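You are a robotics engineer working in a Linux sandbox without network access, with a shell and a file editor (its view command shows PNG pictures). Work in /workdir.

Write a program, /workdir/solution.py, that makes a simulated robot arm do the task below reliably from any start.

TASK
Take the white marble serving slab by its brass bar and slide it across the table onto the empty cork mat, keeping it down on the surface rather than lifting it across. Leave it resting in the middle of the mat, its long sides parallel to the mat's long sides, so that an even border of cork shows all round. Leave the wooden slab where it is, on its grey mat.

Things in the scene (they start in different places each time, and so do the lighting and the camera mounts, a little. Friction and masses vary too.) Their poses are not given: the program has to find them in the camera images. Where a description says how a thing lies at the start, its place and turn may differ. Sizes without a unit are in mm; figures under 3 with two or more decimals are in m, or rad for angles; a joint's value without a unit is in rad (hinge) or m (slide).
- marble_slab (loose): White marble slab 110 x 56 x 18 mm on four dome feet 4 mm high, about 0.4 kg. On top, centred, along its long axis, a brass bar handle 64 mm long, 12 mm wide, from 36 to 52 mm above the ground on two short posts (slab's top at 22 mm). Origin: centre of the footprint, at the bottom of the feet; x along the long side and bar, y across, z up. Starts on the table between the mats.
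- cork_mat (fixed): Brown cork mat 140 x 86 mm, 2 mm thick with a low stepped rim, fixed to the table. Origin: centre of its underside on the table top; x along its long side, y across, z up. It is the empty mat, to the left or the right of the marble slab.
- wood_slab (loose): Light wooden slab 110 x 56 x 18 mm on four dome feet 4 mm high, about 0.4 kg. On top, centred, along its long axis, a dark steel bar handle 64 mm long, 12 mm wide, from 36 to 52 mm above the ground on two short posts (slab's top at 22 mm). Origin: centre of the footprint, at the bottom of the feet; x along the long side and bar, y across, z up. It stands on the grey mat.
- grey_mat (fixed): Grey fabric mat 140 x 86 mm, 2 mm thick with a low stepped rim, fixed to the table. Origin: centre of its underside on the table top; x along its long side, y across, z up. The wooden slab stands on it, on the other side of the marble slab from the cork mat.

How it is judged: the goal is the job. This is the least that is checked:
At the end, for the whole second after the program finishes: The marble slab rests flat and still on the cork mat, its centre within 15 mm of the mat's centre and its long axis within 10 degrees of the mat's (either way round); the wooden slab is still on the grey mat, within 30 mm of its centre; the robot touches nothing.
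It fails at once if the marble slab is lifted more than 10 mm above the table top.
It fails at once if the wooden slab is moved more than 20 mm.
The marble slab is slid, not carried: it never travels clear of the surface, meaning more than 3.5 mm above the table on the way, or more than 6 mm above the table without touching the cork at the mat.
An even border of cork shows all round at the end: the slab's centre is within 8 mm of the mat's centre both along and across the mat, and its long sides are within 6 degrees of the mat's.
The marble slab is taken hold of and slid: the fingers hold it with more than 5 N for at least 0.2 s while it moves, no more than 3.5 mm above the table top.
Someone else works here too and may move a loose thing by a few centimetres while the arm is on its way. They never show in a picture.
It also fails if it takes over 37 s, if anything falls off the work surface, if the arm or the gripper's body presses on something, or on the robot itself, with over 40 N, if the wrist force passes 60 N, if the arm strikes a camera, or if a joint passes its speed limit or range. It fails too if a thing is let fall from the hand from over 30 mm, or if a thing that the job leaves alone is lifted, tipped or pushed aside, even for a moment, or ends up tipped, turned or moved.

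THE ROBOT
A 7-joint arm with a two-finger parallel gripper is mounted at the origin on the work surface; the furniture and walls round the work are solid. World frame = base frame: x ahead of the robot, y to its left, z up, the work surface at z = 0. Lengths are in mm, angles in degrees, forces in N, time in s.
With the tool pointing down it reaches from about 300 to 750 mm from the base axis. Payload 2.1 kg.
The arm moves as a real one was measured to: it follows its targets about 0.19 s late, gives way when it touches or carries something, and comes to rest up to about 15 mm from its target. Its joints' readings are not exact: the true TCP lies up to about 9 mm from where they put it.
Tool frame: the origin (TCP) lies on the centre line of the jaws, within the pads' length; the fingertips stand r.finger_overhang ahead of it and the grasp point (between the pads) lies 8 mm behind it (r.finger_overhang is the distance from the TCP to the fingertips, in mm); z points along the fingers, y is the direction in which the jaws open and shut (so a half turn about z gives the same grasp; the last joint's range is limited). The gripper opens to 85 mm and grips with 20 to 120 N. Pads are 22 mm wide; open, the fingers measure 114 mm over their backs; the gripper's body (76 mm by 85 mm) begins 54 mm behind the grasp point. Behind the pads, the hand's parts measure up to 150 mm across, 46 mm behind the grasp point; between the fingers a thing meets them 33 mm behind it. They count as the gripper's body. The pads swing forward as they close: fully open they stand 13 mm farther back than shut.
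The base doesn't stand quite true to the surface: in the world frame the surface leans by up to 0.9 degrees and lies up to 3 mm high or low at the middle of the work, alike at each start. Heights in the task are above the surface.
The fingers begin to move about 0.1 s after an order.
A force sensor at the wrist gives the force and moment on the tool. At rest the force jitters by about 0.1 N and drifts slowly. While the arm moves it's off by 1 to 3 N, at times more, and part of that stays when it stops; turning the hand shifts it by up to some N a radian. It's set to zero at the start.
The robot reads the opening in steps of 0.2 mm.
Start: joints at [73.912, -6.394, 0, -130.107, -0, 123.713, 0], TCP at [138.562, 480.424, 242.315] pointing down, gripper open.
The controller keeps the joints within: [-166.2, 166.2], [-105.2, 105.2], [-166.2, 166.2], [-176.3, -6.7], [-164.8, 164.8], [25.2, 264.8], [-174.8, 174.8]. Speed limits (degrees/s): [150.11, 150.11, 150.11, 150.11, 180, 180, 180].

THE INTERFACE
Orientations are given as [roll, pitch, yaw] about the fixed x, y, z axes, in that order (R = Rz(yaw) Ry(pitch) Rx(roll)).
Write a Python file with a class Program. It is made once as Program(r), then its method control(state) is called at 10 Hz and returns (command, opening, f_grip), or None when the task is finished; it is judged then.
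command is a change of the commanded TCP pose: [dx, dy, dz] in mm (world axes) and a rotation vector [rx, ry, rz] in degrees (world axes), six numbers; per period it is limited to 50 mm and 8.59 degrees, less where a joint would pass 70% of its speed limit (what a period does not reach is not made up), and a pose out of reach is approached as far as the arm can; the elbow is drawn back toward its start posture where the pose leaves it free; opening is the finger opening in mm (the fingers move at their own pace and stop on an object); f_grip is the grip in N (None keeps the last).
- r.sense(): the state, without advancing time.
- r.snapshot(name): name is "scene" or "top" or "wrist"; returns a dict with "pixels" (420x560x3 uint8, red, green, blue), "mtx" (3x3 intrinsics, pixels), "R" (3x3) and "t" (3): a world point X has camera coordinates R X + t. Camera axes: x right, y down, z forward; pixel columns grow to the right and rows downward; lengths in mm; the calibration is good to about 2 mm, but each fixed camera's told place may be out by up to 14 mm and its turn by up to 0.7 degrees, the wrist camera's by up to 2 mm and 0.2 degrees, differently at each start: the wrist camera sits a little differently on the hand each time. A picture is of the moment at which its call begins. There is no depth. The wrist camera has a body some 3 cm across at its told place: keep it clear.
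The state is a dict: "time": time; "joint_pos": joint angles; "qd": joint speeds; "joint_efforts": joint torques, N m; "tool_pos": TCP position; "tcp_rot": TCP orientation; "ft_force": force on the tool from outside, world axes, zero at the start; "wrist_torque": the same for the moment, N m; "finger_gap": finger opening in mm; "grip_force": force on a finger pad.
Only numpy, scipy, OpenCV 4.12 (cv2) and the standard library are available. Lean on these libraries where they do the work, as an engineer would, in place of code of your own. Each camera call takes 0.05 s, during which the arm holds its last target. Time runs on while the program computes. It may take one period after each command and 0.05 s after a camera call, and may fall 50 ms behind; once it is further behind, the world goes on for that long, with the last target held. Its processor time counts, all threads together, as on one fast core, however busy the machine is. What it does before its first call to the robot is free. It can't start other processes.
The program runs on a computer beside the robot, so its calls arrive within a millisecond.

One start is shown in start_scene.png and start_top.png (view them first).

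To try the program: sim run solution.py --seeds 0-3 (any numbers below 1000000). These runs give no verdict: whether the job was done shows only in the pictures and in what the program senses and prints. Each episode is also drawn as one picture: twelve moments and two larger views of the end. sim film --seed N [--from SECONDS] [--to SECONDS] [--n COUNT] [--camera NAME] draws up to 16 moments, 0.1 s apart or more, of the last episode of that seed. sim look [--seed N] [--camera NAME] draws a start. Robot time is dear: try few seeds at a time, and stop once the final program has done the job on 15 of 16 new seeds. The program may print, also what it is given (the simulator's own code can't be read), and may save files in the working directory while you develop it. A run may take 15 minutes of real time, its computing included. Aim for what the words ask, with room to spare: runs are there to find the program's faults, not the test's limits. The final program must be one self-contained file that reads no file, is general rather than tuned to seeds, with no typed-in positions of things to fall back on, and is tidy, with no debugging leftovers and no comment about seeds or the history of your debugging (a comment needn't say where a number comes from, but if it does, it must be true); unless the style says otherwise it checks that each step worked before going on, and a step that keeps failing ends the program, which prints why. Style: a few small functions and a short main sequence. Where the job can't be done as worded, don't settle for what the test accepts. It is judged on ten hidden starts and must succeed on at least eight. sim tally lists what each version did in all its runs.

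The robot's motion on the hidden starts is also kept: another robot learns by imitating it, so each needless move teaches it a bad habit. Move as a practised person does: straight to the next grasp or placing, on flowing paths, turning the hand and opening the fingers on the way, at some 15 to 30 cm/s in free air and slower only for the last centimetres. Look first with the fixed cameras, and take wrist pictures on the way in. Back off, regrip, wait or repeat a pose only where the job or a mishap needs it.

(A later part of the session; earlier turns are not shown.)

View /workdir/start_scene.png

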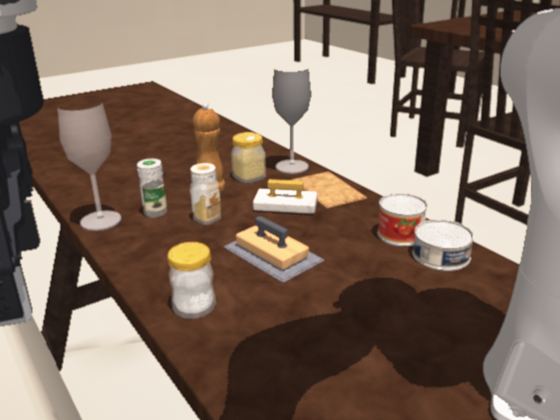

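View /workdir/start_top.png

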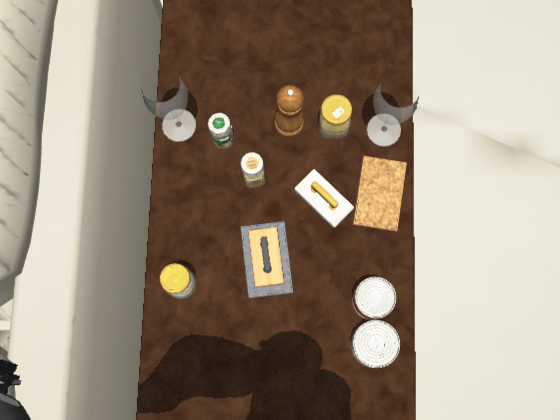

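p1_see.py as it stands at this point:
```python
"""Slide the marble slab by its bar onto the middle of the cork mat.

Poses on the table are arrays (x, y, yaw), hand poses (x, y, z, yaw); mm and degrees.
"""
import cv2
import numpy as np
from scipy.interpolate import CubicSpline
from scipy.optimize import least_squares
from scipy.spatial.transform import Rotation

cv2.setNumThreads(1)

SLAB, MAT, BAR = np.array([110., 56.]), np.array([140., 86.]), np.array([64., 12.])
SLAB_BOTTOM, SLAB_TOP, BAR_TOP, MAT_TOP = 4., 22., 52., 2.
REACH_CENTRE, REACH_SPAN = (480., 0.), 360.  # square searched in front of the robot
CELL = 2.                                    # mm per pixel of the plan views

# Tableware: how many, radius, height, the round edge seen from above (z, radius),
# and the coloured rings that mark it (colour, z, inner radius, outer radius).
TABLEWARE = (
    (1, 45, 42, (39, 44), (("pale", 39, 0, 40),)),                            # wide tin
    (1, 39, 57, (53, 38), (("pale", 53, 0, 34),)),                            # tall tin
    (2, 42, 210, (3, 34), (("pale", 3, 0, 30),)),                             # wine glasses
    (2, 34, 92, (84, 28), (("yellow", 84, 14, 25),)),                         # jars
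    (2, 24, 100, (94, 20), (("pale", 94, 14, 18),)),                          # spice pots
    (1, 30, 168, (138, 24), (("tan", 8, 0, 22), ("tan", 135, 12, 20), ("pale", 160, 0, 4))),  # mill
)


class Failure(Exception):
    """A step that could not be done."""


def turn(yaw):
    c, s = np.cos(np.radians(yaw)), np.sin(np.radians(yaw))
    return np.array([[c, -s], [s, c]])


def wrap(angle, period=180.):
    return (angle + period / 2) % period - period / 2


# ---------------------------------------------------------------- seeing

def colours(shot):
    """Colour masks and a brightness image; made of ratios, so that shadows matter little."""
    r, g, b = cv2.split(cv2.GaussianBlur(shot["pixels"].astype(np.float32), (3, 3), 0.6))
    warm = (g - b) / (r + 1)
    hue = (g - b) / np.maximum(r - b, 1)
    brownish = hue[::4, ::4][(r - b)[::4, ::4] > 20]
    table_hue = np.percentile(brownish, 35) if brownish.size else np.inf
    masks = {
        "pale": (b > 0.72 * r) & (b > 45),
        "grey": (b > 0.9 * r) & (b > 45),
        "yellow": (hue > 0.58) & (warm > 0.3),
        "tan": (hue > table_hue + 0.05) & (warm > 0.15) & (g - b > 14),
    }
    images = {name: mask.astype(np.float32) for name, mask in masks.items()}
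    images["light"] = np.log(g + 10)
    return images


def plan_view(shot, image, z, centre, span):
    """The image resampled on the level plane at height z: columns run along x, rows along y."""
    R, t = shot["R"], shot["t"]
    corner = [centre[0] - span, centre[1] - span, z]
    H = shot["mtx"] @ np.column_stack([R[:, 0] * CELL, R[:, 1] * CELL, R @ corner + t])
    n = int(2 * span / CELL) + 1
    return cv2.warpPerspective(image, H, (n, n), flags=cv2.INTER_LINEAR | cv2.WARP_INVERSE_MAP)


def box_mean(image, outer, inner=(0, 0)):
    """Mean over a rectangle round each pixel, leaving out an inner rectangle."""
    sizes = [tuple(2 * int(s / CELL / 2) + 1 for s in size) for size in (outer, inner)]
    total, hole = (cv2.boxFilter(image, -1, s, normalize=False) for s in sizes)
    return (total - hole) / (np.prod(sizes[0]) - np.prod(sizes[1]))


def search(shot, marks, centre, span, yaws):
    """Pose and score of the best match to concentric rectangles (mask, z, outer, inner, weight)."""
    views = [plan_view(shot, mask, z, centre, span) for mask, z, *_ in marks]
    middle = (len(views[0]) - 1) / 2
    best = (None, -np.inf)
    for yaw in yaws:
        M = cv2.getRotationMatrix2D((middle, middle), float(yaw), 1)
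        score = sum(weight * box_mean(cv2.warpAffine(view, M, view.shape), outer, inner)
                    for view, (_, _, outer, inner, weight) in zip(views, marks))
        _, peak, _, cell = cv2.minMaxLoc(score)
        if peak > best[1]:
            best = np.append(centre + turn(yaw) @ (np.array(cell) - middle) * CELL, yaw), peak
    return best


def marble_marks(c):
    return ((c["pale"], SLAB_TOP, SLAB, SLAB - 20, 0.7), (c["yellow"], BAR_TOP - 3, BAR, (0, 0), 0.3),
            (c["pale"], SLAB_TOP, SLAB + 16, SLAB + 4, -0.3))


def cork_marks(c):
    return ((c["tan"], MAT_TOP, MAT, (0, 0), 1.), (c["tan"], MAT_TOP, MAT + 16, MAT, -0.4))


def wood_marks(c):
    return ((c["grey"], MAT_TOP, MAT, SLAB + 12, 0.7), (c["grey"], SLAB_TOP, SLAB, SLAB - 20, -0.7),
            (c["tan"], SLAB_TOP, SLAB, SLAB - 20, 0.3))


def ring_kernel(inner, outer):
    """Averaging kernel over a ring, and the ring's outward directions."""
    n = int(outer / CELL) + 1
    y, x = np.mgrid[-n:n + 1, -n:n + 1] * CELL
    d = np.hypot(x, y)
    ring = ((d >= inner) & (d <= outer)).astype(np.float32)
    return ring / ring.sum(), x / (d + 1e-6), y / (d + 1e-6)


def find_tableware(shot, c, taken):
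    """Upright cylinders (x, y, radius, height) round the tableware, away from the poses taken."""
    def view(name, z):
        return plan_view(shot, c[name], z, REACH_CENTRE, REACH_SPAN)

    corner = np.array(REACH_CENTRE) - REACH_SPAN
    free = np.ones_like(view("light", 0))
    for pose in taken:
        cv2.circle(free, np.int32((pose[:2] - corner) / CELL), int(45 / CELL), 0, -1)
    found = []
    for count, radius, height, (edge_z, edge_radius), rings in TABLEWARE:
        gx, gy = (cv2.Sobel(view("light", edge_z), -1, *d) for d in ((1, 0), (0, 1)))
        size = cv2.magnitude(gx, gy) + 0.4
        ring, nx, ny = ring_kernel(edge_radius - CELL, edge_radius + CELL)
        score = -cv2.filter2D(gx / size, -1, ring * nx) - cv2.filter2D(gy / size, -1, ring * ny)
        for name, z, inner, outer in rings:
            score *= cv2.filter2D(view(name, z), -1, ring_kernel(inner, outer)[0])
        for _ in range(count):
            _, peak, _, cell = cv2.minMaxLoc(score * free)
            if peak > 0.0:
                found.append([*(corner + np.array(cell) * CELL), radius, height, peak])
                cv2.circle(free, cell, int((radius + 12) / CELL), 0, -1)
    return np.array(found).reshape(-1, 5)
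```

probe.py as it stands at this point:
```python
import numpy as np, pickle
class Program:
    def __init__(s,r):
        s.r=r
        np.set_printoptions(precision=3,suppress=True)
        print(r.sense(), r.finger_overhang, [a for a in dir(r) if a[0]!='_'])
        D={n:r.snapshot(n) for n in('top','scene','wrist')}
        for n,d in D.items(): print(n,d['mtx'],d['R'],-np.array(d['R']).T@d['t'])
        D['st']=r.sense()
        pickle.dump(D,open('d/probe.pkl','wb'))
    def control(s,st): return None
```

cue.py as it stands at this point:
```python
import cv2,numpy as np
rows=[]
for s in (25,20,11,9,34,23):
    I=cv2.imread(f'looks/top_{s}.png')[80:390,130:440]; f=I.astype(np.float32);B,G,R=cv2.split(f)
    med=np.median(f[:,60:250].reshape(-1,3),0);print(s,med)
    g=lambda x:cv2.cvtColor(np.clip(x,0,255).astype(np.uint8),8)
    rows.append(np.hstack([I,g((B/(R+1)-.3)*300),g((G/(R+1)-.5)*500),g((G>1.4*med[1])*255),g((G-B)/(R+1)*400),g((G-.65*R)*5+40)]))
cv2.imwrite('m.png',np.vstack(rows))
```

```bash
cd /workdir; python3 - <<'E'
import numpy as np
q=np.radians([73.912,-6.394,0,-130.107,0,123.713,0,0])
a=[0,0,0,.0825,-.0825,0,.088,0];d=[.333,0,.316,0,.384,0,0,.107];al=np.radians([0,-90,90,90,-90,90,90,0])
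T=np.eye(4)
for i in range(8):
    c,s,ca,sa=np.cos(q[i]),np.sin(q[i]),np.cos(al[i]),np.sin(al[i])
    T=T@np.array([[c,-s,0,a[i]],[s*ca,c*ca,-sa,-d[i]*sa],[s*sa,c*sa,ca,d[i]*ca],[0,0,0,1]])
print(T[:3,3]*1000)
E
cat > solution.py <<'E'
"""Slide the marble slab by its brass bar onto the middle of the cork mat.

The top camera maps the slabs, mats and tableware. The wrist camera ties that map to the
hand, follows the slab on the way in, and compares slab and mat during the slide.
Poses are arrays (x, y, z, yaw) in mm and degrees; a thing's z is the table level under it.
"""
import cv2
import numpy as np
from scipy.interpolate import CubicSpline
from scipy.optimize import least_squares
from scipy.spatial.transform import Rotation

cv2.setNumThreads(1)

SLAB, MAT, BAR = np.array([110., 56.]), np.array([140., 86.]), np.array([64., 12.])
SLAB_BOTTOM, SLAB_TOP, BAR_TOP, MAT_TOP = 4., 22., 52., 2.
NORMALS = np.array([[1., 0.], [-1., 0.], [0., 1.], [0., -1.]])  # of a rectangle's ends and sides
WORKSPACE, WORKSPACE_SPAN = np.array([480., 0., 0., 0.]), 360.  # the square in front of the robot
CELL = 2.  # mm per pixel of the plan views

# Tableware: how many, radius, height, the round edge seen from above (z, radius),
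# and the coloured rings that mark it (colour, z, inner radius, outer radius).
TABLEWARE = (
    (1, 45, 42, (39, 44), [("pale", 39, 0, 40)]),     # wide tin
    (1, 39, 57, (53, 38), [("pale", 53, 0, 34)]),     # tall tin
    (2, 42, 210, (3, 34), [("pale", 3, 0, 30)]),      # wine glasses
    (2, 34, 92, (84, 28), [("yellow", 84, 14, 25)]),  # jars
    (2, 24, 100, (94, 20), [("pale", 94, 14, 18)]),   # spice pots
    (1, 30, 168, (138, 24), [("tan", 8, 0, 22), ("tan", 135, 12, 20), ("pale", 160, 0, 4)]),  # mill
)

GRASP_Z, HOVER_Z = 42., 105.  # TCP heights: pads across the bar, fingertips well above it
OPEN, GRIP, PRESS = 48., 60., 6.  # finger opening, grip, and downward force while sliding
# Rounded boxes about the TCP: centre x, y, half sizes x, y, rounding, height of the underside.
HAND = np.array([
    [0, 0, 12, 40, 0, -11],    # fingers
    [0, 0, 16, 55, 0, 20],     # finger links
    [0, 0, 20, 72, 0, 40],     # knuckles
    [0, 0, 10, 15, 30, 60],    # gripper body
    [-75, -22, 0, 0, 20, 112],  # camera
    [0, 0, 0, 0, 48, 130],     # flange
    [42, -42, 0, 0, 32, 165],  # lug on the last link
])
LOADED_HAND = np.vstack([HAND[1:], [0, 0, *SLAB / 2, 0, -GRASP_Z]])
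MARGIN = 25.      # clearance sought round the things left alone
YAW_RANGE = 160.  # of the hand, either way from the arm's heading
LAG = 0.3         # from giving a command until the hand is there


class Failure(Exception):
    """A step that could not be done."""


def turn(yaw):
    c, s = np.cos(np.radians(yaw)), np.sin(np.radians(yaw))
    return np.array([[c, -s], [s, c]])


def wrap(angle, period=180.):
    return (angle + period / 2) % period - period / 2


def ease(u):
    u = np.clip(u, 0, 1)
    return u * u * (3 - 2 * u)


def offset(target, pose):
    """From one pose to another, counting half turns as the same."""
    return np.append((target - pose)[:3], wrap(target[3] - pose[3]))


def within(error, mm, degrees):
    return np.hypot(*error[:2]) < mm and abs(error[3]) < degrees


# ---------------------------------------------------------------- seeing

def take_picture(r, camera):
    """A snapshot with its colour masks added; these use ratios, so shadows matter little."""
    shot = dict(r.snapshot(camera))
    red, green, blue = cv2.split(cv2.GaussianBlur(shot["pixels"].astype(np.float32), (3, 3), 0.6))
    warm = (green - blue) / (red + 1)
    hue = (green - blue) / np.maximum(red - blue, 1)
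    brownish = hue[::4, ::4][(red - blue)[::4, ::4] > 20]
    table_hue = np.percentile(brownish, 35) if brownish.size else np.inf
    masks = {
        "pale": (blue > 0.72 * red) & (blue > 45),
        "grey": (blue > 0.9 * red) & (blue > 45),
        "black": (blue > 0.9 * red) & (blue <= 45),
        "yellow": (hue > 0.58) & (warm > 0.3),
        "tan": (hue > table_hue + 0.05) & (warm > 0.15) & (green - blue > 14),
    }
    shot.update({name: mask.astype(np.float32) for name, mask in masks.items()})
    shot.update(light=np.log(green + 10), eye=-shot["R"].T @ shot["t"])
    return shot


def plan_view(shot, image, centre, z, span):
    """An image resampled on the level plane z above a pose: columns run along x, rows along y."""
    R, corner = shot["R"], centre[:3] + [-span, -span, z]
    H = shot["mtx"] @ np.column_stack([R[:, 0] * CELL, R[:, 1] * CELL, R @ corner + shot["t"]])
    n = int(2 * span / CELL) + 1
    return cv2.warpPerspective(shot[image], H, (n, n), flags=cv2.INTER_LINEAR | cv2.WARP_INVERSE_MAP)


def frame_mean(image, outer, inner):
    """Mean over a rectangle round each pixel, leaving out an inner rectangle."""
    sizes = [tuple(2 * int(s / CELL / 2) + 1 for s in size) for size in (outer, inner)]
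    total, hole = (cv2.boxFilter(image, -1, size, normalize=False) for size in sizes)
    return (total - hole) / (np.prod(sizes[0]) - np.prod(sizes[1]))


class Thing:
    """The looks of a slab or mat: its outline, and frames (colour, z, outer, inner, weight)."""

    def __init__(self, name, colour, size, top, bottom, hidden_by, frames):
        self.name, self.colour, self.size, self.top, self.bottom = name, colour, size, top, bottom
        self.hidden_by, self.frames = hidden_by, frames

    def search(self, shot, near, span, swing):
        """The pose that best matches the frames, within span and swing of another; None if poor."""
        views = [plan_view(shot, colour, near, z, span) for colour, z, *_ in self.frames]
        middle = (len(views[0]) - 1) / 2
        best, pose = 0.4, None
        for yaw in near[3] + np.arange(-swing, swing + 1, 6.):
            M = cv2.getRotationMatrix2D((middle, middle), yaw, 1)
            score = sum(weight * frame_mean(cv2.warpAffine(view, M, view.shape), outer, inner)
                        for view, (_, _, outer, inner, weight) in zip(views, self.frames))
            _, peak, _, cell = cv2.minMaxLoc(score)
            if peak > best:
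                xy = near[:2] + turn(yaw) @ (np.array(cell) - middle) * CELL
                best, pose = peak, np.array([*xy, near[2], yaw])
        return pose

    def edges(self, shot, pose, reach):
        """Where the colour ends near the outline: rays from the camera, their sides and heights."""
        side = np.repeat(np.arange(4), 24)
        normal = NORMALS[side]
        half = np.abs(normal) @ self.size / 2
        along = np.tile(np.linspace(-0.44, 0.44, 24), 4)[:, None] * np.abs(normal[:, ::-1]) * self.size
        facing = normal @ turn(-pose[3]) @ (shot["eye"] - pose[:3])[:2] > half
        z = np.where(facing, self.bottom, self.top)  # a face turned to the camera adds to the outline
        steps = np.arange(-reach - 3, reach + 3, 0.25)
        xy = along[:, None] + normal[:, None] * (half[:, None] + steps)[..., None]
        points = np.dstack([xy @ turn(pose[3]).T, np.broadcast_to(z[:, None], xy.shape[:2])]) + pose[:3]
        pixels = (points @ shot["R"].T + shot["t"]) @ shot["mtx"].T
        pixels = (pixels[..., :2] / pixels[..., 2:]).astype(np.float32)
        colour, *covers = (cv2.remap(shot[name], pixels, None, cv2.INTER_LINEAR, borderValue=1)
                           for name in (self.colour, *self.hidden_by))
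        drop = cv2.filter2D(colour, -1, np.repeat([[1., -1.]], 12, axis=1) / 12)[:, 12:-12]
        seen = (drop.max(axis=1) > 0.7) & (sum(covers).sum(axis=1) < 4)
        rays = points[np.arange(len(side)), drop.argmax(axis=1) + 12] - shot["eye"]
        return rays[seen], side[seen], z[seen]

    def fit(self, shot, near, level_weight):
        """A pose refined from the outline; None unless an end and both sides show."""
        pose, eye = near, shot["eye"]
        for reach in (10, 4):
            rays, side, z = self.edges(shot, pose, reach)
            if len(side) < 20:
                return None

            def misses(p):
                xy = eye[:2] + rays[:, :2] * ((z + p[2] - eye[2]) / rays[:, 2])[:, None]
                outward = np.sum((xy - p[:2]) @ turn(p[3]) * NORMALS[side], axis=1)
                return outward - np.abs(NORMALS[side]) @ self.size / 2

            def residuals(p):
                return np.append(np.arctan(misses(p) * 4 / reach), level_weight * (p[2] - near[2]))

            pose = least_squares(residuals, pose, max_nfev=12).x
        count = np.bincount(side[np.abs(misses(pose)) < 2], minlength=4)
        return pose if count[:2].max() >= 8 and count[2:].min() >= 4 else None


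MARBLE = Thing("marble slab", "pale", SLAB, SLAB_TOP - 1, SLAB_BOTTOM + 1, ["black"], [
    ("pale", SLAB_TOP, SLAB, SLAB - 20, 0.7), ("yellow", BAR_TOP - 3, BAR, (0, 0), 0.3),
    ("pale", SLAB_TOP, SLAB + 16, SLAB + 4, -0.3)])
CORK = Thing("cork mat", "tan", MAT, 1., 1., ["black", "grey"], [
    ("tan", MAT_TOP, MAT, (0, 0), 1.), ("tan", MAT_TOP, MAT + 16, MAT, -0.4),
    ("grey", MAT_TOP, MAT, (0, 0), -0.3)])
GREY_MAT = Thing("grey mat", "grey", MAT, 1., 1., ["black"], [
    ("grey", MAT_TOP, MAT, SLAB + 12, 0.7), ("grey", SLAB_TOP, SLAB, SLAB - 20, -0.7),
    ("tan", SLAB_TOP, SLAB, SLAB - 20, 0.3)])


def ring_kernel(inner, outer):
    """Averaging kernel over a ring, and the x and y of its outward directions."""
    n = int(outer / CELL) + 1
    y, x = np.mgrid[-n:n + 1, -n:n + 1] * CELL
    distance = np.hypot(x, y)
    ring = ((distance >= inner) & (distance <= outer)).astype(np.float32)
    return ring / ring.sum(), x / (distance + 1e-6), y / (distance + 1e-6)


def find_tableware(shot, taken):
    """Upright cylinders (x, y, radius, height) round the tableware, away from the poses taken."""
    def view(image, z):
        return plan_view(shot, image, WORKSPACE, z, WORKSPACE_SPAN)

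    corner = WORKSPACE[:2] - WORKSPACE_SPAN
    free = np.ones_like(view("light", 0))
    for pose in taken:
        cv2.circle(free, np.int32((pose[:2] - corner) / CELL), int(45 / CELL), 0, -1)
    found = []
    for count, radius, height, (edge_z, edge_radius), rings in TABLEWARE:
        gx, gy = (cv2.Sobel(view("light", edge_z), -1, *order) for order in ((1, 0), (0, 1)))
        size = cv2.magnitude(gx, gy) + 0.4
        ring, nx, ny = ring_kernel(edge_radius - CELL, edge_radius + CELL)
        score = -cv2.filter2D(gx / size, -1, ring * nx) - cv2.filter2D(gy / size, -1, ring * ny)
        for colour, z, inner, outer in rings:
            score *= cv2.filter2D(view(colour, z), -1, ring_kernel(inner, outer)[0])
        for _ in range(count):
            _, peak, _, cell = cv2.minMaxLoc(score * free)
            if peak > 0.2:
                found.append([*(corner + np.array(cell) * CELL), radius, height])
                cv2.circle(free, cell, int((radius + 12) / CELL), 0, -1)
    return found


class Table:
    """Where things are, as the hand will meet them."""

    def __init__(self, r):
        self.r = r
        shot = take_picture(r, "top")
        self.mapped = {}
        for thing in (MARBLE, CORK, GREY_MAT):
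            rough = thing.search(shot, WORKSPACE, WORKSPACE_SPAN, 90)
            if rough is None:
                raise Failure(f"the top camera does not show the {thing.name}")
            fine = thing.fit(shot, rough, 10.)
            self.mapped[thing] = rough if fine is None else fine
        wood = self.mapped[GREY_MAT]
        outline = [(x, y) for x in np.linspace(-45, 45, 5) for y in (-18, 18)] @ turn(wood[3]).T + wood[:2]
        self.cylinders = np.array(find_tableware(shot, self.mapped.values())
                                  + [[x, y, 18, BAR_TOP + MAT_TOP] for x, y in outline])
        self.shift, self.shift_weight = np.zeros(4), 1e-4  # the top camera's error
        self.seen = {}
        self.slab_time = -np.inf

    def pose(self, thing):
        return self.seen.get(thing, self.mapped[thing] + self.shift)

    def obstacles(self):
        return self.cylinders + [*self.shift[:2], 0, 0]

    def locate(self, shot, thing, span):
        """A thing's pose in a wrist picture, looked for round where it is expected."""
        rough = thing.search(shot, self.pose(thing), span, 30 if thing is MARBLE else 0)
        return None if rough is None else thing.fit(shot, rough, 0.1)

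    def look(self, time, speed):
        """On the way in: tie the map to the fixed mats, and follow the slab, which may be moved."""
        shot = take_picture(self.r, "wrist")
        for mat in (CORK, GREY_MAT):
            pose = self.locate(shot, mat, 130)
            if pose is not None:
                weight = 1 / (3 + speed / 25) ** 2  # blur grows with the speed
                self.shift_weight += weight
                self.shift[:2] += (pose - self.mapped[mat] - self.shift)[:2] * weight / self.shift_weight
        pose = self.locate(shot, MARBLE, 150)
        if pose is not None:
            self.seen[MARBLE], self.slab_time = pose, time

    def compare(self, slab):
        """With the slab about at a given pose: whether one picture shows both it and the cork."""
        shot = take_picture(self.r, "wrist")
        cork = self.pose(CORK)
        poses = MARBLE.fit(shot, slab, 0.3), CORK.fit(shot, np.array([*cork[:2], slab[2], cork[3]]), 0.3)
        self.seen.update({thing: pose for thing, pose in zip((MARBLE, CORK), poses) if pose is not None})
        return [pose is not None for pose in poses]


# ---------------------------------------------------------------- planning

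def gaps(path, parts, cylinders):
    """Clearance from the nearest part to each cylinder, for each hand pose of a path."""
    yaw = np.radians(path[:, 3:])
    dx, dy = cylinders[:, 0] - path[:, :1], cylinders[:, 1] - path[:, 1:2]
    local = np.dstack([dx * np.cos(yaw) + dy * np.sin(yaw), dy * np.cos(yaw) - dx * np.sin(yaw)])
    out = np.abs(local[:, :, None] - parts[:, :2]) - parts[:, 2:4]
    ox, oy = out[..., 0], out[..., 1]
    beside = np.hypot(np.maximum(ox, 0), np.maximum(oy, 0)) + np.minimum(np.maximum(ox, oy), 0)
    above = path[:, 2, None, None] + parts[:, 5] - cylinders[:, 3:]
    return np.maximum(beside - parts[:, 4] - cylinders[:, 2:3], above).min(axis=2)


def plan_slide(start, end, cylinders):
    """A short smooth path of hand poses, bent round the cylinders: (cost, path)."""
    u = np.linspace(0, 1, 25)
    line = start + np.outer(u, end - start)
    line[:, 2] = GRASP_Z
    bend = CubicSpline(np.linspace(0, 1, 5), np.eye(5)[:, 1:-1], bc_type="natural")(u)
    cylinders = cylinders[gaps(line, LOADED_HAND, cylinders).min(axis=0) < 130]

    def path(knots):
        return line + np.insert(bend @ knots.reshape(3, 3), 2, 0, axis=1)

    def residuals(knots):
        poses = path(knots)
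        crowding = np.maximum(MARGIN - gaps(poses, LOADED_HAND, cylinders), 0) ** 2 / 12
        return np.concatenate([crowding.ravel(), np.diff(poses, axis=0).ravel(),
                               4 * np.diff(poses, 2, axis=0).ravel()])

    across = turn(90) @ (end - start)[:2] / (np.hypot(*(end - start)[:2]) + 1e-6)
    blocked = gaps(line[3:-3], LOADED_HAND, cylinders).min(initial=MARGIN) < 0
    tries = [least_squares(residuals, np.outer([0.7, 1, 0.7], [*across * side, 0]).ravel(), x_scale=20,
                           ftol=1e-2, max_nfev=20) for side in ((0, 100, -100) if blocked else (0,))]
    best = min(tries, key=lambda result: result.cost)
    return best.cost, path(best.x)


def hand_poses(pose):
    """The hand poses over a thing's centre, along its length, that the wrist can turn to."""
    heading = np.degrees(np.arctan2(pose[1], pose[0]))
    return [np.array([*pose[:2], pose[2] + GRASP_Z, yaw]) for yaw in wrap(pose[3]) + np.array([-180, 0, 180])
            if abs(yaw - heading) < YAW_RANGE]


def best_slide(grasps, hand_yaw, table):
    """The cheapest slide from any of the grasps to the cork, either way round."""
    options = []
    for grasp in grasps:
        for end in hand_poses(table.pose(CORK)):
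            if abs(end[3] - grasp[3]) <= 150:
                cost, path = plan_slide(grasp, end, table.obstacles())
                options.append((cost + 0.01 * (grasp[3] - hand_yaw) ** 2, path))
    if not options:
        raise Failure("the wrist cannot turn the slab to the mat")
    return min(options, key=lambda option: option[0])[1]


def reach_pose(start, grasp, delay, u):
    """Pose at share u of a reach that is over the grasp early and descends after a delay."""
    share = ease(np.stack([u / 0.72, u / 0.72, (u - delay) / (1 - delay), u / 0.68], axis=-1))
    return start + share * (grasp - start)


def plan_reach(start, grasp, cylinders):
    """The earliest descent that keeps clear of the cylinders, and the reach's duration."""
    delays, u = np.arange(0.3, 0.66, 0.05), np.linspace(0, 1, 50)
    clear = np.array([gaps(reach_pose(start, grasp, delay, u), HAND, cylinders).min() for delay in delays])
    delay = delays[np.argmax(clear >= min(1.5 * MARGIN, clear.max() - 2))]
    move = np.abs(grasp - start)
    return delay, max(np.hypot(*move[:2]) / 145, move[3] / 34, move[2] / 120 / (1 - delay), 1.)


# ---------------------------------------------------------------- moving

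def pointing_down(yaw):
    return Rotation.from_euler("xyz", [180, 0, yaw], degrees=True)


class Arm:
    """Follows poses with the tool down, trimming away what the compliant arm falls short by."""

    def __init__(self, state):
        self.state, self.dt = state, 0.1
        self.sent = np.array(state["tool_pos"]), self.rotation()
        self.aim = np.append(state["tool_pos"], state["tcp_rot"][2])
        self.history = [np.append(state["time"], self.aim)]
        self.trim, self.speed = np.zeros(6), 0.
        self.rest_force = np.zeros(3)

    def update(self, state):
        self.dt = max(state["time"] - self.state["time"], 0.1)
        self.speed = np.hypot(*np.subtract(state["tool_pos"], self.state["tool_pos"])[:2]) / self.dt
        self.dt, self.state = min(self.dt, 0.15), state

    def rotation(self):
        return Rotation.from_euler("xyz", self.state["tcp_rot"], degrees=True)

    def pose(self):
        yaw = self.aim[3] + wrap(self.state["tcp_rot"][2] - self.aim[3], 360)
        return np.append(self.state["tool_pos"], yaw)

    def force(self):
        return self.state["ft_force"] - self.rest_force

    def follow(self, aim, opening, press=None):
        """The command for one period; with press, the height gives way to that downward force."""
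        times, *past = np.transpose(self.history[-8:])
        due = np.array([np.interp(self.state["time"] - LAG, times, values) for values in past])
        error = np.append(due[:3] - self.state["tool_pos"],
                          (pointing_down(due[3]) * self.rotation().inv()).as_rotvec(degrees=True))
        step = 0.2 * error / (1 + (np.linalg.norm(aim - due) / 20) ** 2)
        if press is not None:
            step[2] = np.clip(0.1 * (self.force()[2] - press), -1.5, 1.)
        self.trim = np.clip(self.trim + step, -TRIM_LIMIT, TRIM_LIMIT)
        position = aim[:3] + self.trim[:3]
        rotation = Rotation.from_rotvec(self.trim[3:], degrees=True) * pointing_down(aim[3])
        command = np.append(position - self.sent[0], (rotation * self.sent[1].inv()).as_rotvec(degrees=True))
        command *= min(1, 45 / (np.linalg.norm(command[:3]) + 1e-9), 8.4 / (np.linalg.norm(command[3:]) + 1e-9))
        self.sent = self.sent[0] + command[:3], Rotation.from_rotvec(command[3:], degrees=True) * self.sent[1]
        self.aim = aim.copy()
        self.history.append(np.append(self.state["time"], aim))
        return command, opening, GRIP


TRIM_LIMIT = np.array([25., 25., 25., 5., 5., 6.])


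def reach(arm, table):
    """Sweep in over the slab and down round its bar, following it with the wrist camera."""
    start = arm.aim
    grasp = best_slide(hand_poses(table.pose(MARBLE)), start[3], table)[0]
    delay, duration = plan_reach(start, grasp, table.obstacles())
    u, tick, deadline = 0., 0, arm.state["time"] + duration + 4
    while arm.state["time"] < deadline:
        tick += 1
        if tick % 2 == 0 and np.hypot(*(grasp - arm.pose())[:2]) < 330:
            table.look(arm.state["time"], arm.speed)
        target = grasp + offset(table.pose(MARBLE) + [0, 0, GRASP_Z, 0], grasp)
        grasp = grasp + np.clip(0.4 * (target - grasp), -[8, 8, 2, 4][0], 8)
        lined_up = within(target - grasp, 8, 6) and arm.state["time"] - table.slab_time < 0.7
        if lined_up or arm.aim[2] > grasp[2] + 50:
            u += arm.dt / duration
        miss = target - arm.pose()
        if u >= 1 and within(miss, 4, 3) and abs(miss[2]) < 4:
            return
        yield arm.follow(reach_pose(start, grasp, delay, u), OPEN)
    raise Failure("could not get the fingers round the bar")


def grip(arm):
    """Close on the bar; returns whether it is between the pads."""
    arm.rest_force = np.array(arm.state["ft_force"])
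    for _ in range(15):
        yield arm.follow(arm.aim, 0)
        if arm.state["grip_force"] > 15:
            return abs(arm.state["finger_gap"] - BAR[1]) < 5
    return False


def carried(hand, hold):
    """The slab's pose from the hand's, given its place in the hand."""
    return hand + [*turn(hand[3]) @ hold[:2], *hold[2:]]


def slide(arm, table):
    """Press lightly and slide the slab along a clear path, homing on the middle of the mat."""
    start = arm.aim
    path = best_slide([start], start[3], table)
    path[:, 2] = start[2]
    steps = np.diff(path, axis=0)
    times = np.append(0, np.cumsum(np.hypot(np.hypot(*steps[:, :2].T) / 105, steps[:, 3] / 48) + 1e-4))
    curve, duration = CubicSpline(times / times[-1], path), times[-1] + 0.4
    hold, correction = np.array([0, 0, -GRASP_Z, 0.]), np.zeros(4)
    u, tick, deadline = 0., 0, arm.state["time"] + duration + 5
    while arm.state["time"] < deadline:
        tick += 1
        hand = arm.pose()
        if abs(arm.state["finger_gap"] - BAR[1]) > 6 or np.hypot(*arm.force()[:2]) > 35:
            raise Failure("the slab has slipped from the fingers or is stuck")
        if tick % 2 == 1:
            slab_seen, cork_seen = table.compare(carried(hand, hold))
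            if slab_seen:
                hold = offset(table.pose(MARBLE), hand)
                hold[:2] = turn(-hand[3]) @ hold[:2]
            if u >= 1 and slab_seen and cork_seen and arm.speed < 10:
                if within(offset(table.pose(CORK), table.pose(MARBLE)), 2, 1.2):
                    return
        wanted = offset(table.pose(CORK), carried(path[-1] + correction, hold)) * [1, 1, 0, 1]
        correction += np.clip(0.4 * wanted, -4, 4)
        u += arm.dt / duration
        yield arm.follow(curve(ease(u)) + ease(u) * correction, 0, PRESS)
    raise Failure("could not centre the slab on the mat")


def release(arm):
    """Take the load off, open the fingers and rise clear of the bar."""
    start = arm.pose()
    arm.aim, arm.history, arm.trim[:3] = start, [np.append(arm.state["time"], start)], 0.3 * arm.trim[:3]
    for _ in range(15):
        yield arm.follow(start, OPEN)
        if arm.state["finger_gap"] > BAR[1] + 8:
            break
    else:
        raise Failure("the fingers do not open")
    for u in np.linspace(0.125, 1.25, 10):
        yield arm.follow(start + [0, 0, ease(u) * (HOVER_Z - GRASP_Z), 0], OPEN)


def job(r, arm):
    table = Table(r)
    for _ in range(3):
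        yield from reach(arm, table)
        if (yield from grip(arm)):
            yield from slide(arm, table)
        yield from release(arm)
        if all(table.compare(table.pose(MARBLE))):
            error = offset(table.pose(MARBLE), table.pose(CORK))
            if within(error, 5, 3.5):
                print(f"Done: {np.hypot(*error[:2]):.1f} mm and {abs(error[3]):.1f} degrees off the mat's middle.")
                return
    raise Failure("the slab is not seen in the middle of the mat after three tries")


class Program:
    def __init__(self, r):
        self.arm = Arm(r.sense())
        self.steps = job(r, self.arm)

    def control(self, state):
        self.arm.update(state)
        try:
            return next(self.steps, None)
        except Failure as failure:
            print(f"Stopped: {failure}.")
            return None
E
cat > tail.py <<'E'

# ---- development logging
import pickle as _pk, time as _tm
_L={'log':[],'shots':[],'ev':[]}
_tp=take_picture
def take_picture(r,camera):
    st=r.sense(); s=_tp(r,camera)
    _L['shots'].append((camera,st,{k:s[k] for k in('pixels','R','t','mtx')})); return s
_Ti=Table.__init__
def _i(self,r):
    _L['table']=self; _Ti(self,r)
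Table.__init__=_i
_bs=best_slide
def best_slide(g,y,table):
    t=_tm.process_time();p=_bs(g,y,table)
    _L['ev'].append(('plan',p.copy(),table.obstacles(),gaps(p,LOADED_HAND,table.obstacles()).min(),_tm.process_time()-t));return p
_P=Program
class Program(_P):
    def __init__(s,r): s.r=r; super().__init__(r)
    def control(s,st):
        o=super().control(st); g=s.steps.gi_yieldfrom; T=_L.get('table')
        _L['log'].append((st,g.__name__ if g else '-',s.arm.aim.copy(),s.arm.trim.copy(),s.arm.force(),T.pose(MARBLE).copy(),T.pose(CORK).copy(),T.shift.copy(),T.slab_time))
        if o is None:
            T=_L.pop('table');_L['mapped']=[T.mapped[k] for k in (MARBLE,CORK,GREY_MAT)];_L['cyl']=T.cylinders
            take_picture(s.r,'top')
            n='%d_%d'%tuple(T.mapped[MARBLE][:2]);print('log',n);_pk.dump(_L,open(f'd/{n}.pkl','wb'))
        return o
E
cat > go.sh <<'E'
cat solution.py tail.py > dev.py; sim run dev.py --seeds $1
E
cat > show.py <<'E'
import pickle,sys,numpy as np,cv2
np.set_printoptions(precision=1,suppress=True,linewidth=250,floatmode='fixed')
L=pickle.load(open(f'd/{sys.argv[1]}.pkl','rb'))
print(np.array(L['mapped']))
for e in L['ev']:print(e[0],e[1][0],e[1][12],e[1][-1],'gap',e[3],'cpu',e[4])
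for st,ph,aim,trim,f,m,c,sh,ts in L['log']:
    r=st['tcp_rot'];print('%.2f'%st['time'],ph[:3],aim,st['tool_pos'],np.array([r[0]%360-180,r[1],r[2]]),'tr',trim,'F',f,'g%.0f/%.0f'%(st['finger_gap'],st['grip_force']),'M',m,'C',c,'%.1f'%ts)
ims=[cv2.putText(s['pixels'][...,::-1].copy(),'%.2f'%st['time'],(5,30),0,1,(0,255,0),2) for n,st,s in L['shots']]
while len(ims)%7:ims.append(ims[0]*0)
cv2.imwrite('m.png',cv2.resize(np.vstack([np.hstack(ims[j:j+7]) for j in range(0,len(ims),7)]),None,fx=.5,fy=.5,interpolation=cv2.INTER_AREA))
E
cat > t3.py <<'E'
import pickle,time,sys
from solution import *
import solution as S
np.set_printoptions(precision=0,suppress=True,linewidth=200)
D=pickle.load(open('d/probe.pkl','rb'))['top']
def pr(P):
    q=(np.array(P)@D['R'].T+D['t'])@D['mtx'].T;return q[...,:2]/q[...,2:]
out=[];a0=int(sys.argv[1])
for s in range(a0,a0+42):
    I=cv2.imread(f'looks/top_{s}.png')
    class R:
        def snapshot(_,n):return dict(D,pixels=I[...,::-1].copy())
    T=Table(R());t=time.time();st=np.array([138,480,241,74.])
    p=best_slide(hand_poses(T.pose(MARBLE)),74,T);t=time.time()-t
    g=gaps(p,LOADED_HAND,T.obstacles()).min(1);dl,du=plan_reach(st,p[0],T.obstacles())
    print(s,len(T.cylinders),p[0],p[-1],'gap start/min/end',np.array([g[0],g.min(),g[-1]]),'reach %.2f %.1f %.0f'%(dl,du,gaps(reach_pose(st,p[0],dl,np.linspace(0,1,60)),HAND,T.obstacles()).min()),'cpu %.2f'%t)
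    for q in p[::4]:
        c=np.array([[1,1],[1,-1],[-1,-1],[-1,1]])*SLAB/2@turn(q[3]).T+q[:2]
        cv2.polylines(I,[np.int32(pr(np.c_[c,[10]*4]))],True,(0,255,0))
        cv2.circle(I,np.int32(pr([*(q[:2]+turn(q[3])@[-75,-22]),0])),3,(255,128,0),-1)
    a=np.linspace(0,6.3,30)
    for x,y,r,h in T.cylinders:
        cv2.polylines(I,[np.int32(pr(np.c_[x+r*np.cos(a),y+r*np.sin(a),a*0]))],True,(0,0,255) if h>150 else (0,255,255))
    cv2.putText(I,str(s),(135,95),0,.7,(255,0,0),2);out.append(I[70:410,130:440])
for k in (0,1):cv2.imwrite(f'm{k}.png',np.vstack([np.hstack(out[21*k+j:21*k+j+7]) for j in (0,7,14)]))
E
python3 t3.py 0
```

View /workdir/m0.png

View /workdir/m1.png

```text
[138.55886941 480.42609056 404.7150379 ]
0 19 [511. 158.  42.  78.] [411. 203.  42. -12.] gap start/min/end [11. 11. 46.] reach 0.30 3.4 11 cpu 0.06
1 19 [559.  86.  42.  -4.] [606. -50.  42.  14.] gap start/min/end [21. -3. -3.] reach 0.40 4.0 20 cpu 0.01
2 19 [480.  62.  42. 123.] [431. 204.  42. 170.] gap start/min/end [10. 10. 13.] reach 0.30 3.7 10 cpu 0.07
3 19 [ 554.   34.   42. -110.] [490. -93.  42.   3.] gap start/min/end [ 5.  5. 35.] reach 0.30 5.4 5 cpu 0.10
4 19 [556. 120.  42.  81.] [460. 251.  42. -11.] gap start/min/end [ 5.  5. 62.] reach 0.30 3.8 5 cpu 0.03
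5 19 [497. 146.  42.  -3.] [520. -67.  42.  -4.] gap start/min/end [28. 28. 39.] reach 0.30 3.4 28 cpu 0.01
6 19 [556. 104.  42. -37.] [472. 217.  42.  -4.] gap start/min/end [ 1.  1. 50.] reach 0.30 3.9 -0 cpu 0.12
7 19 [562.  34.  42. -27.] [590. -62.  42.  -6.] gap start/min/end [54. 14. 14.] reach 0.35 4.2 38 cpu 0.01
8 19 [455. 145.  42. -50.] [590. 166.  42.  12.] gap start/min/end [50. 23. 23.] reach 0.30 3.6 62 cpu 0.01
9 19 [449.  17.  42. 114.] [552.  -1.  42.   4.] gap start/min/end [20. -3. -3.] reach 0.30 3.8 20 cpu 0.04
10 19 [479.  28.  42.  21.] [468. 227.  42.  -9.] gap start/min/end [ 8.  8. 49.] reach 0.30 3.9 8 cpu 0.01
11 19 [444.   2.  42.  78.] [462. 174.  42. 163.] gap start/min/end [11. 11. 45.] reach 0.30 3.9 11 cpu 0.02
12 19 [531.  12.  42. -14.] [431. -90.  42. -11.] gap start/min/end [28. 17. 17.] reach 0.30 4.2 28 cpu 0.01
13 19 [520.  83.  42.   4.] [484. -57.  42.  -6.] gap start/min/end [45. 29. 29.] reach 0.30 3.8 45 cpu 0.00
14 19 [465.  80.  42.  42.] [587.  36.  42.   8.] gap start/min/end [31. 16. 16.] reach 0.30 3.6 48 cpu 0.02
15 19 [512. 128.  42. 158.] [439. 243.  42. 162.] gap start/min/end [81. 30. 30.] reach 0.30 3.5 81 cpu 0.00
16 19 [508.  80.  42. -53.] [ 520. -118.   42.   -4.] gap start/min/end [-14. -14.  53.] reach 0.30 3.8 -14 cpu 0.02
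17 19 [570.  88.  42.   5.] [551. 218.  42.  -4.] gap start/min/end [48. 48. 73.] reach 0.30 4.0 48 cpu 0.00
18 19 [508. 111.  42. -40.] [434. -21.  42. -15.] gap start/min/end [31. 23. 34.] reach 0.30 3.6 46 cpu 0.01
19 19 [442.  83.  42.  -3.] [536. -76.  42. -12.] gap start/min/end [37. 37. 47.] reach 0.30 3.4 37 cpu 0.00
20 19 [514. 154.  42.  89.] [ 489. -106.   42.    1.] gap start/min/end [29. 29. 30.] reach 0.30 3.4 41 cpu 0.01
21 19 [496.  63.  42. -17.] [574. 173.  42. -13.] gap start/min/end [28. 20. 20.] reach 0.30 3.8 28 cpu 0.08
22 19 [428.  90.  42.   7.] [420.   1.  42.   3.] gap start/min/end [20. 20. 37.] reach 0.30 3.4 34 cpu 0.01
23 19 [563.   2.  42.  63.] [479. 201.  42. -12.] gap start/min/end [16. 16. 23.] reach 0.30 4.4 16 cpu 0.23
24 19 [487. -11.  42. -10.] [ 446. -105.   42.    2.] gap start/min/end [21. 19. 19.] reach 0.30 4.2 21 cpu 0.01
25 19 [590.  22.  42. -12.] [541. 250.  42.  -5.] gap start/min/end [ 8.  8. 71.] reach 0.30 4.4 8 cpu 0.01
26 19 [504.  84.  42.  -0.] [508. 224.  42.   3.] gap start/min/end [28. 28. 83.] reach 0.30 3.7 28 cpu 0.00
27 19 [469. 149.  42. -29.] [474. -45.  42.  -7.] gap start/min/end [11. 11. 25.] reach 0.30 3.2 11 cpu 0.01
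28 19 [433. 117.  42.  -1.] [584. 163.  42. -11.] gap start/min/end [20. -3. -3.] reach 0.30 3.2 20 cpu 0.02
29 19 [449. -14.  42.  26.] [454. -92.  42.   3.] gap start/min/end [60. 39. 39.] reach 0.30 4.0 76 cpu 0.00
30 19 [491. 105.  42.  10.] [453. 220.  42.   2.] gap start/min/end [107.  80.  80.] reach 0.30 3.6 100 cpu 0.00
31 19 [543. -16.  42.  56.] [ 545. -108.   42.    4.] gap start/min/end [36. 21. 41.] reach 0.30 4.4 36 cpu 0.01
32 19 [583. 101.  42.  -9.] [594.  16.  42.  -6.] gap start/min/end [36. -3. -3.] reach 0.30 4.0 39 cpu 0.05
33 19 [419.  41.  42.  37.] [558.  11.  42. -13.] gap start/min/end [52. 31. 31.] reach 0.30 3.6 65 cpu 0.01
34 19 [463.  51.  42.  38.] [352. 278.  42. 186.] gap start/min/end [31.  8.  9.] reach 0.30 3.7 31 cpu 0.17
35 19 [482. -14.  42. -15.] [525. -86.  42.  13.] gap start/min/end [42. 29. 29.] reach 0.30 4.2 42 cpu 0.01
36 19 [517.  92.  42. -66.] [575. 247.  42.  -4.] gap start/min/end [14. 14. 16.] reach 0.30 4.1 14 cpu 0.07
37 19 [465. 147.  42. -34.] [ 512. -107.   42.    4.] gap start/min/end [28. 28. 35.] reach 0.30 3.2 28 cpu 0.01
38 19 [508.  72.  42. -12.] [504. 214.  42.   0.] gap start/min/end [48. 48. 67.] reach 0.30 3.8 48 cpu 0.01
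39 19 [492.  67.  42.   5.] [528. -63.  42.  -6.] gap start/min/end [41. 41. 72.] reach 0.30 3.8 41 cpu 0.00
40 19 [449.  64.  42. -24.] [496. -68.  42. -22.] gap start/min/end [57. 57. 66.] reach 0.30 3.6 57 cpu 0.00
41 19 [526. 176.  42. -30.] [419. 267.  42.  11.] gap start/min/end [-19. -19.  19.] reach 0.35 3.4 -20 cpu 0.16
```

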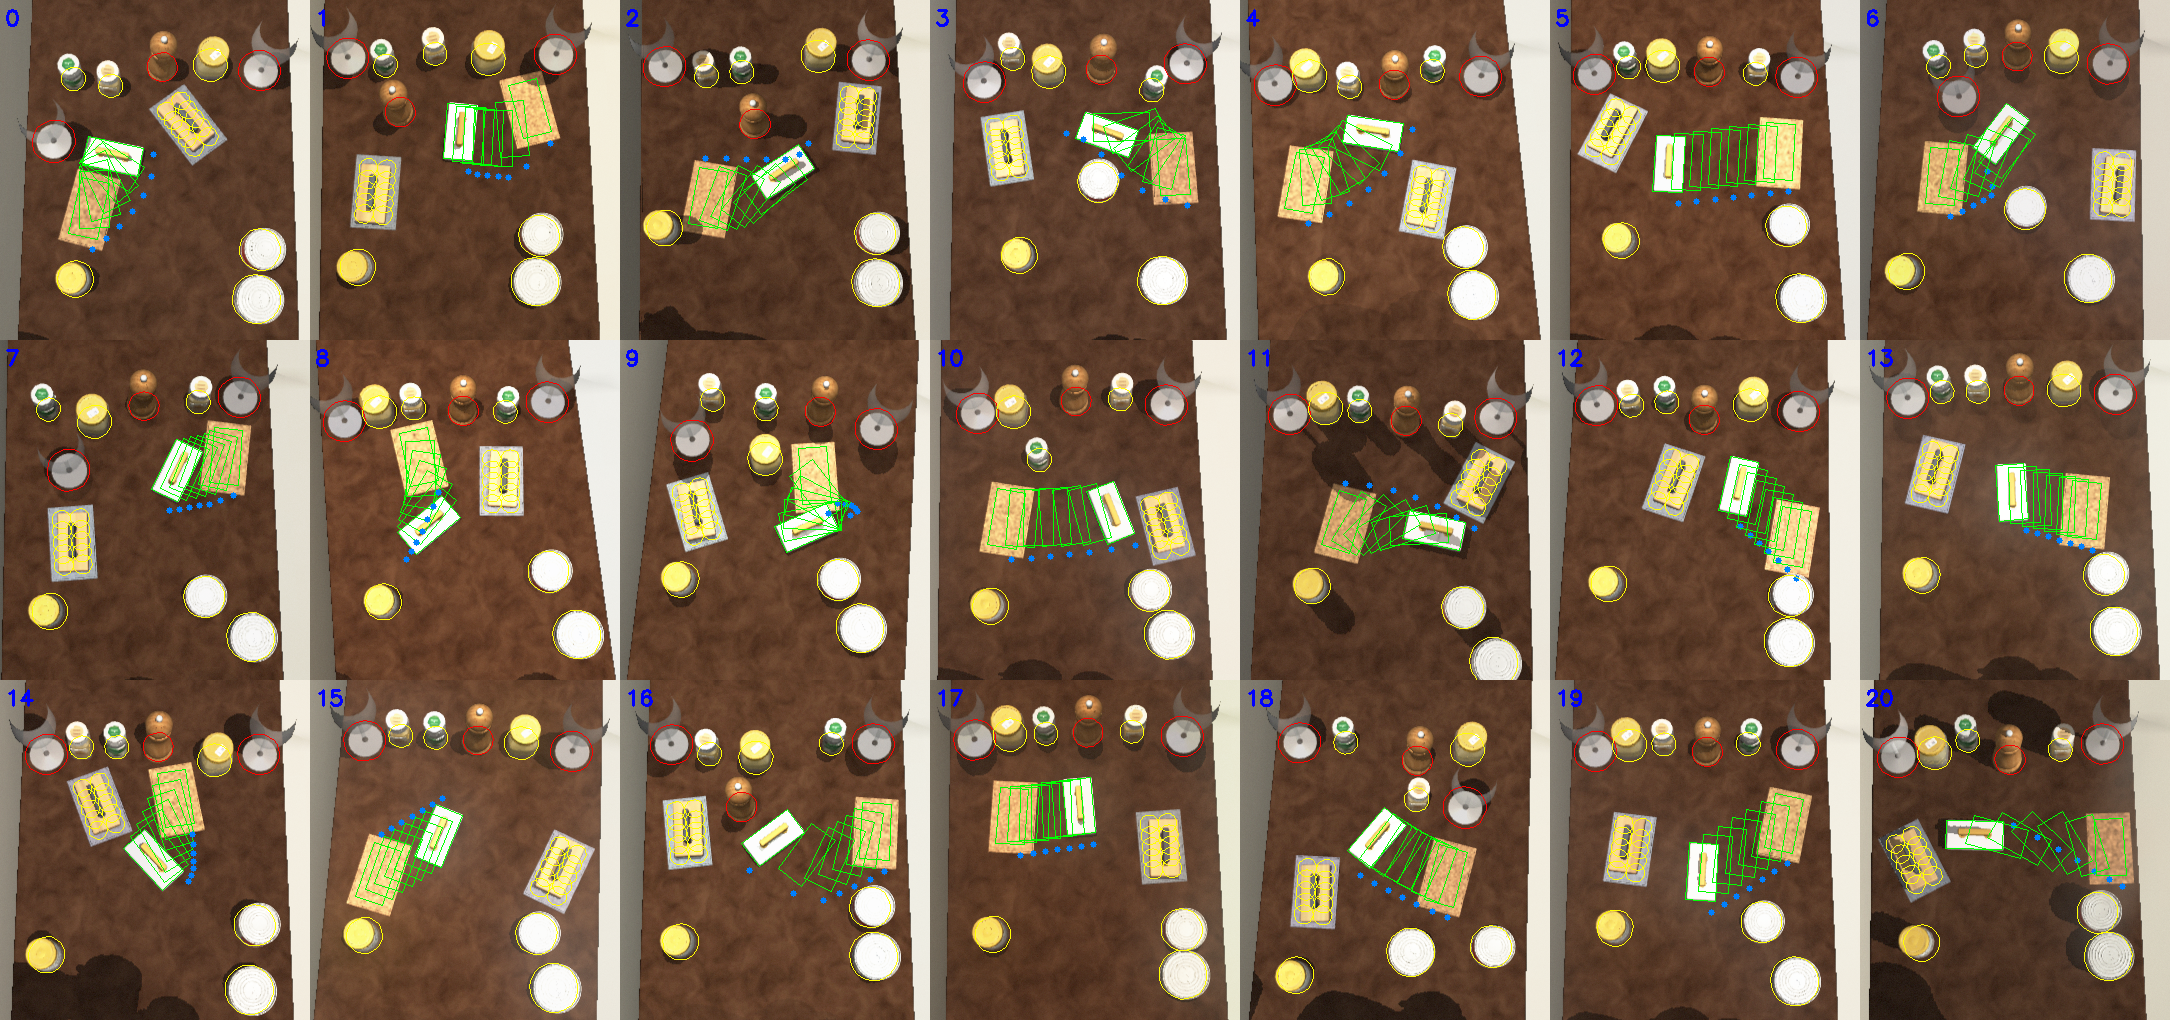

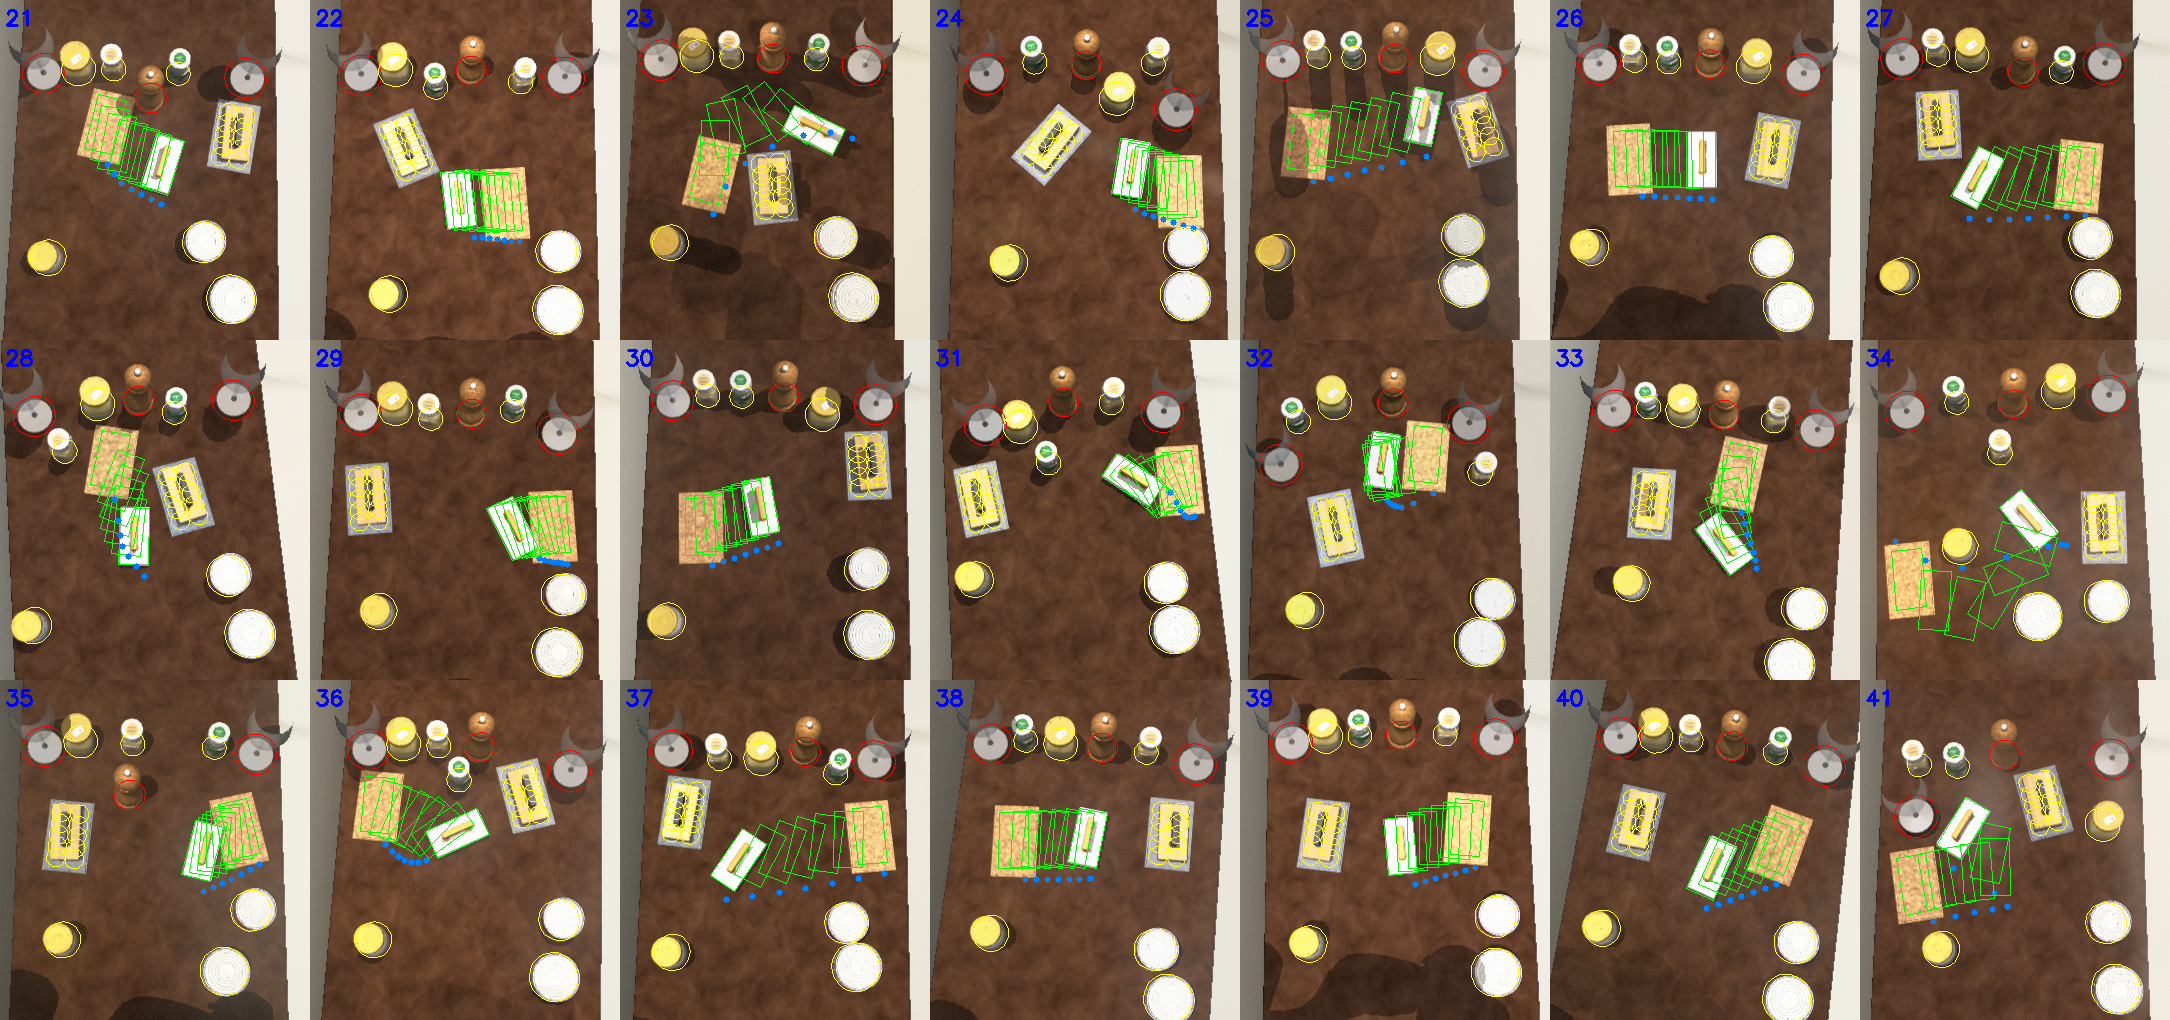

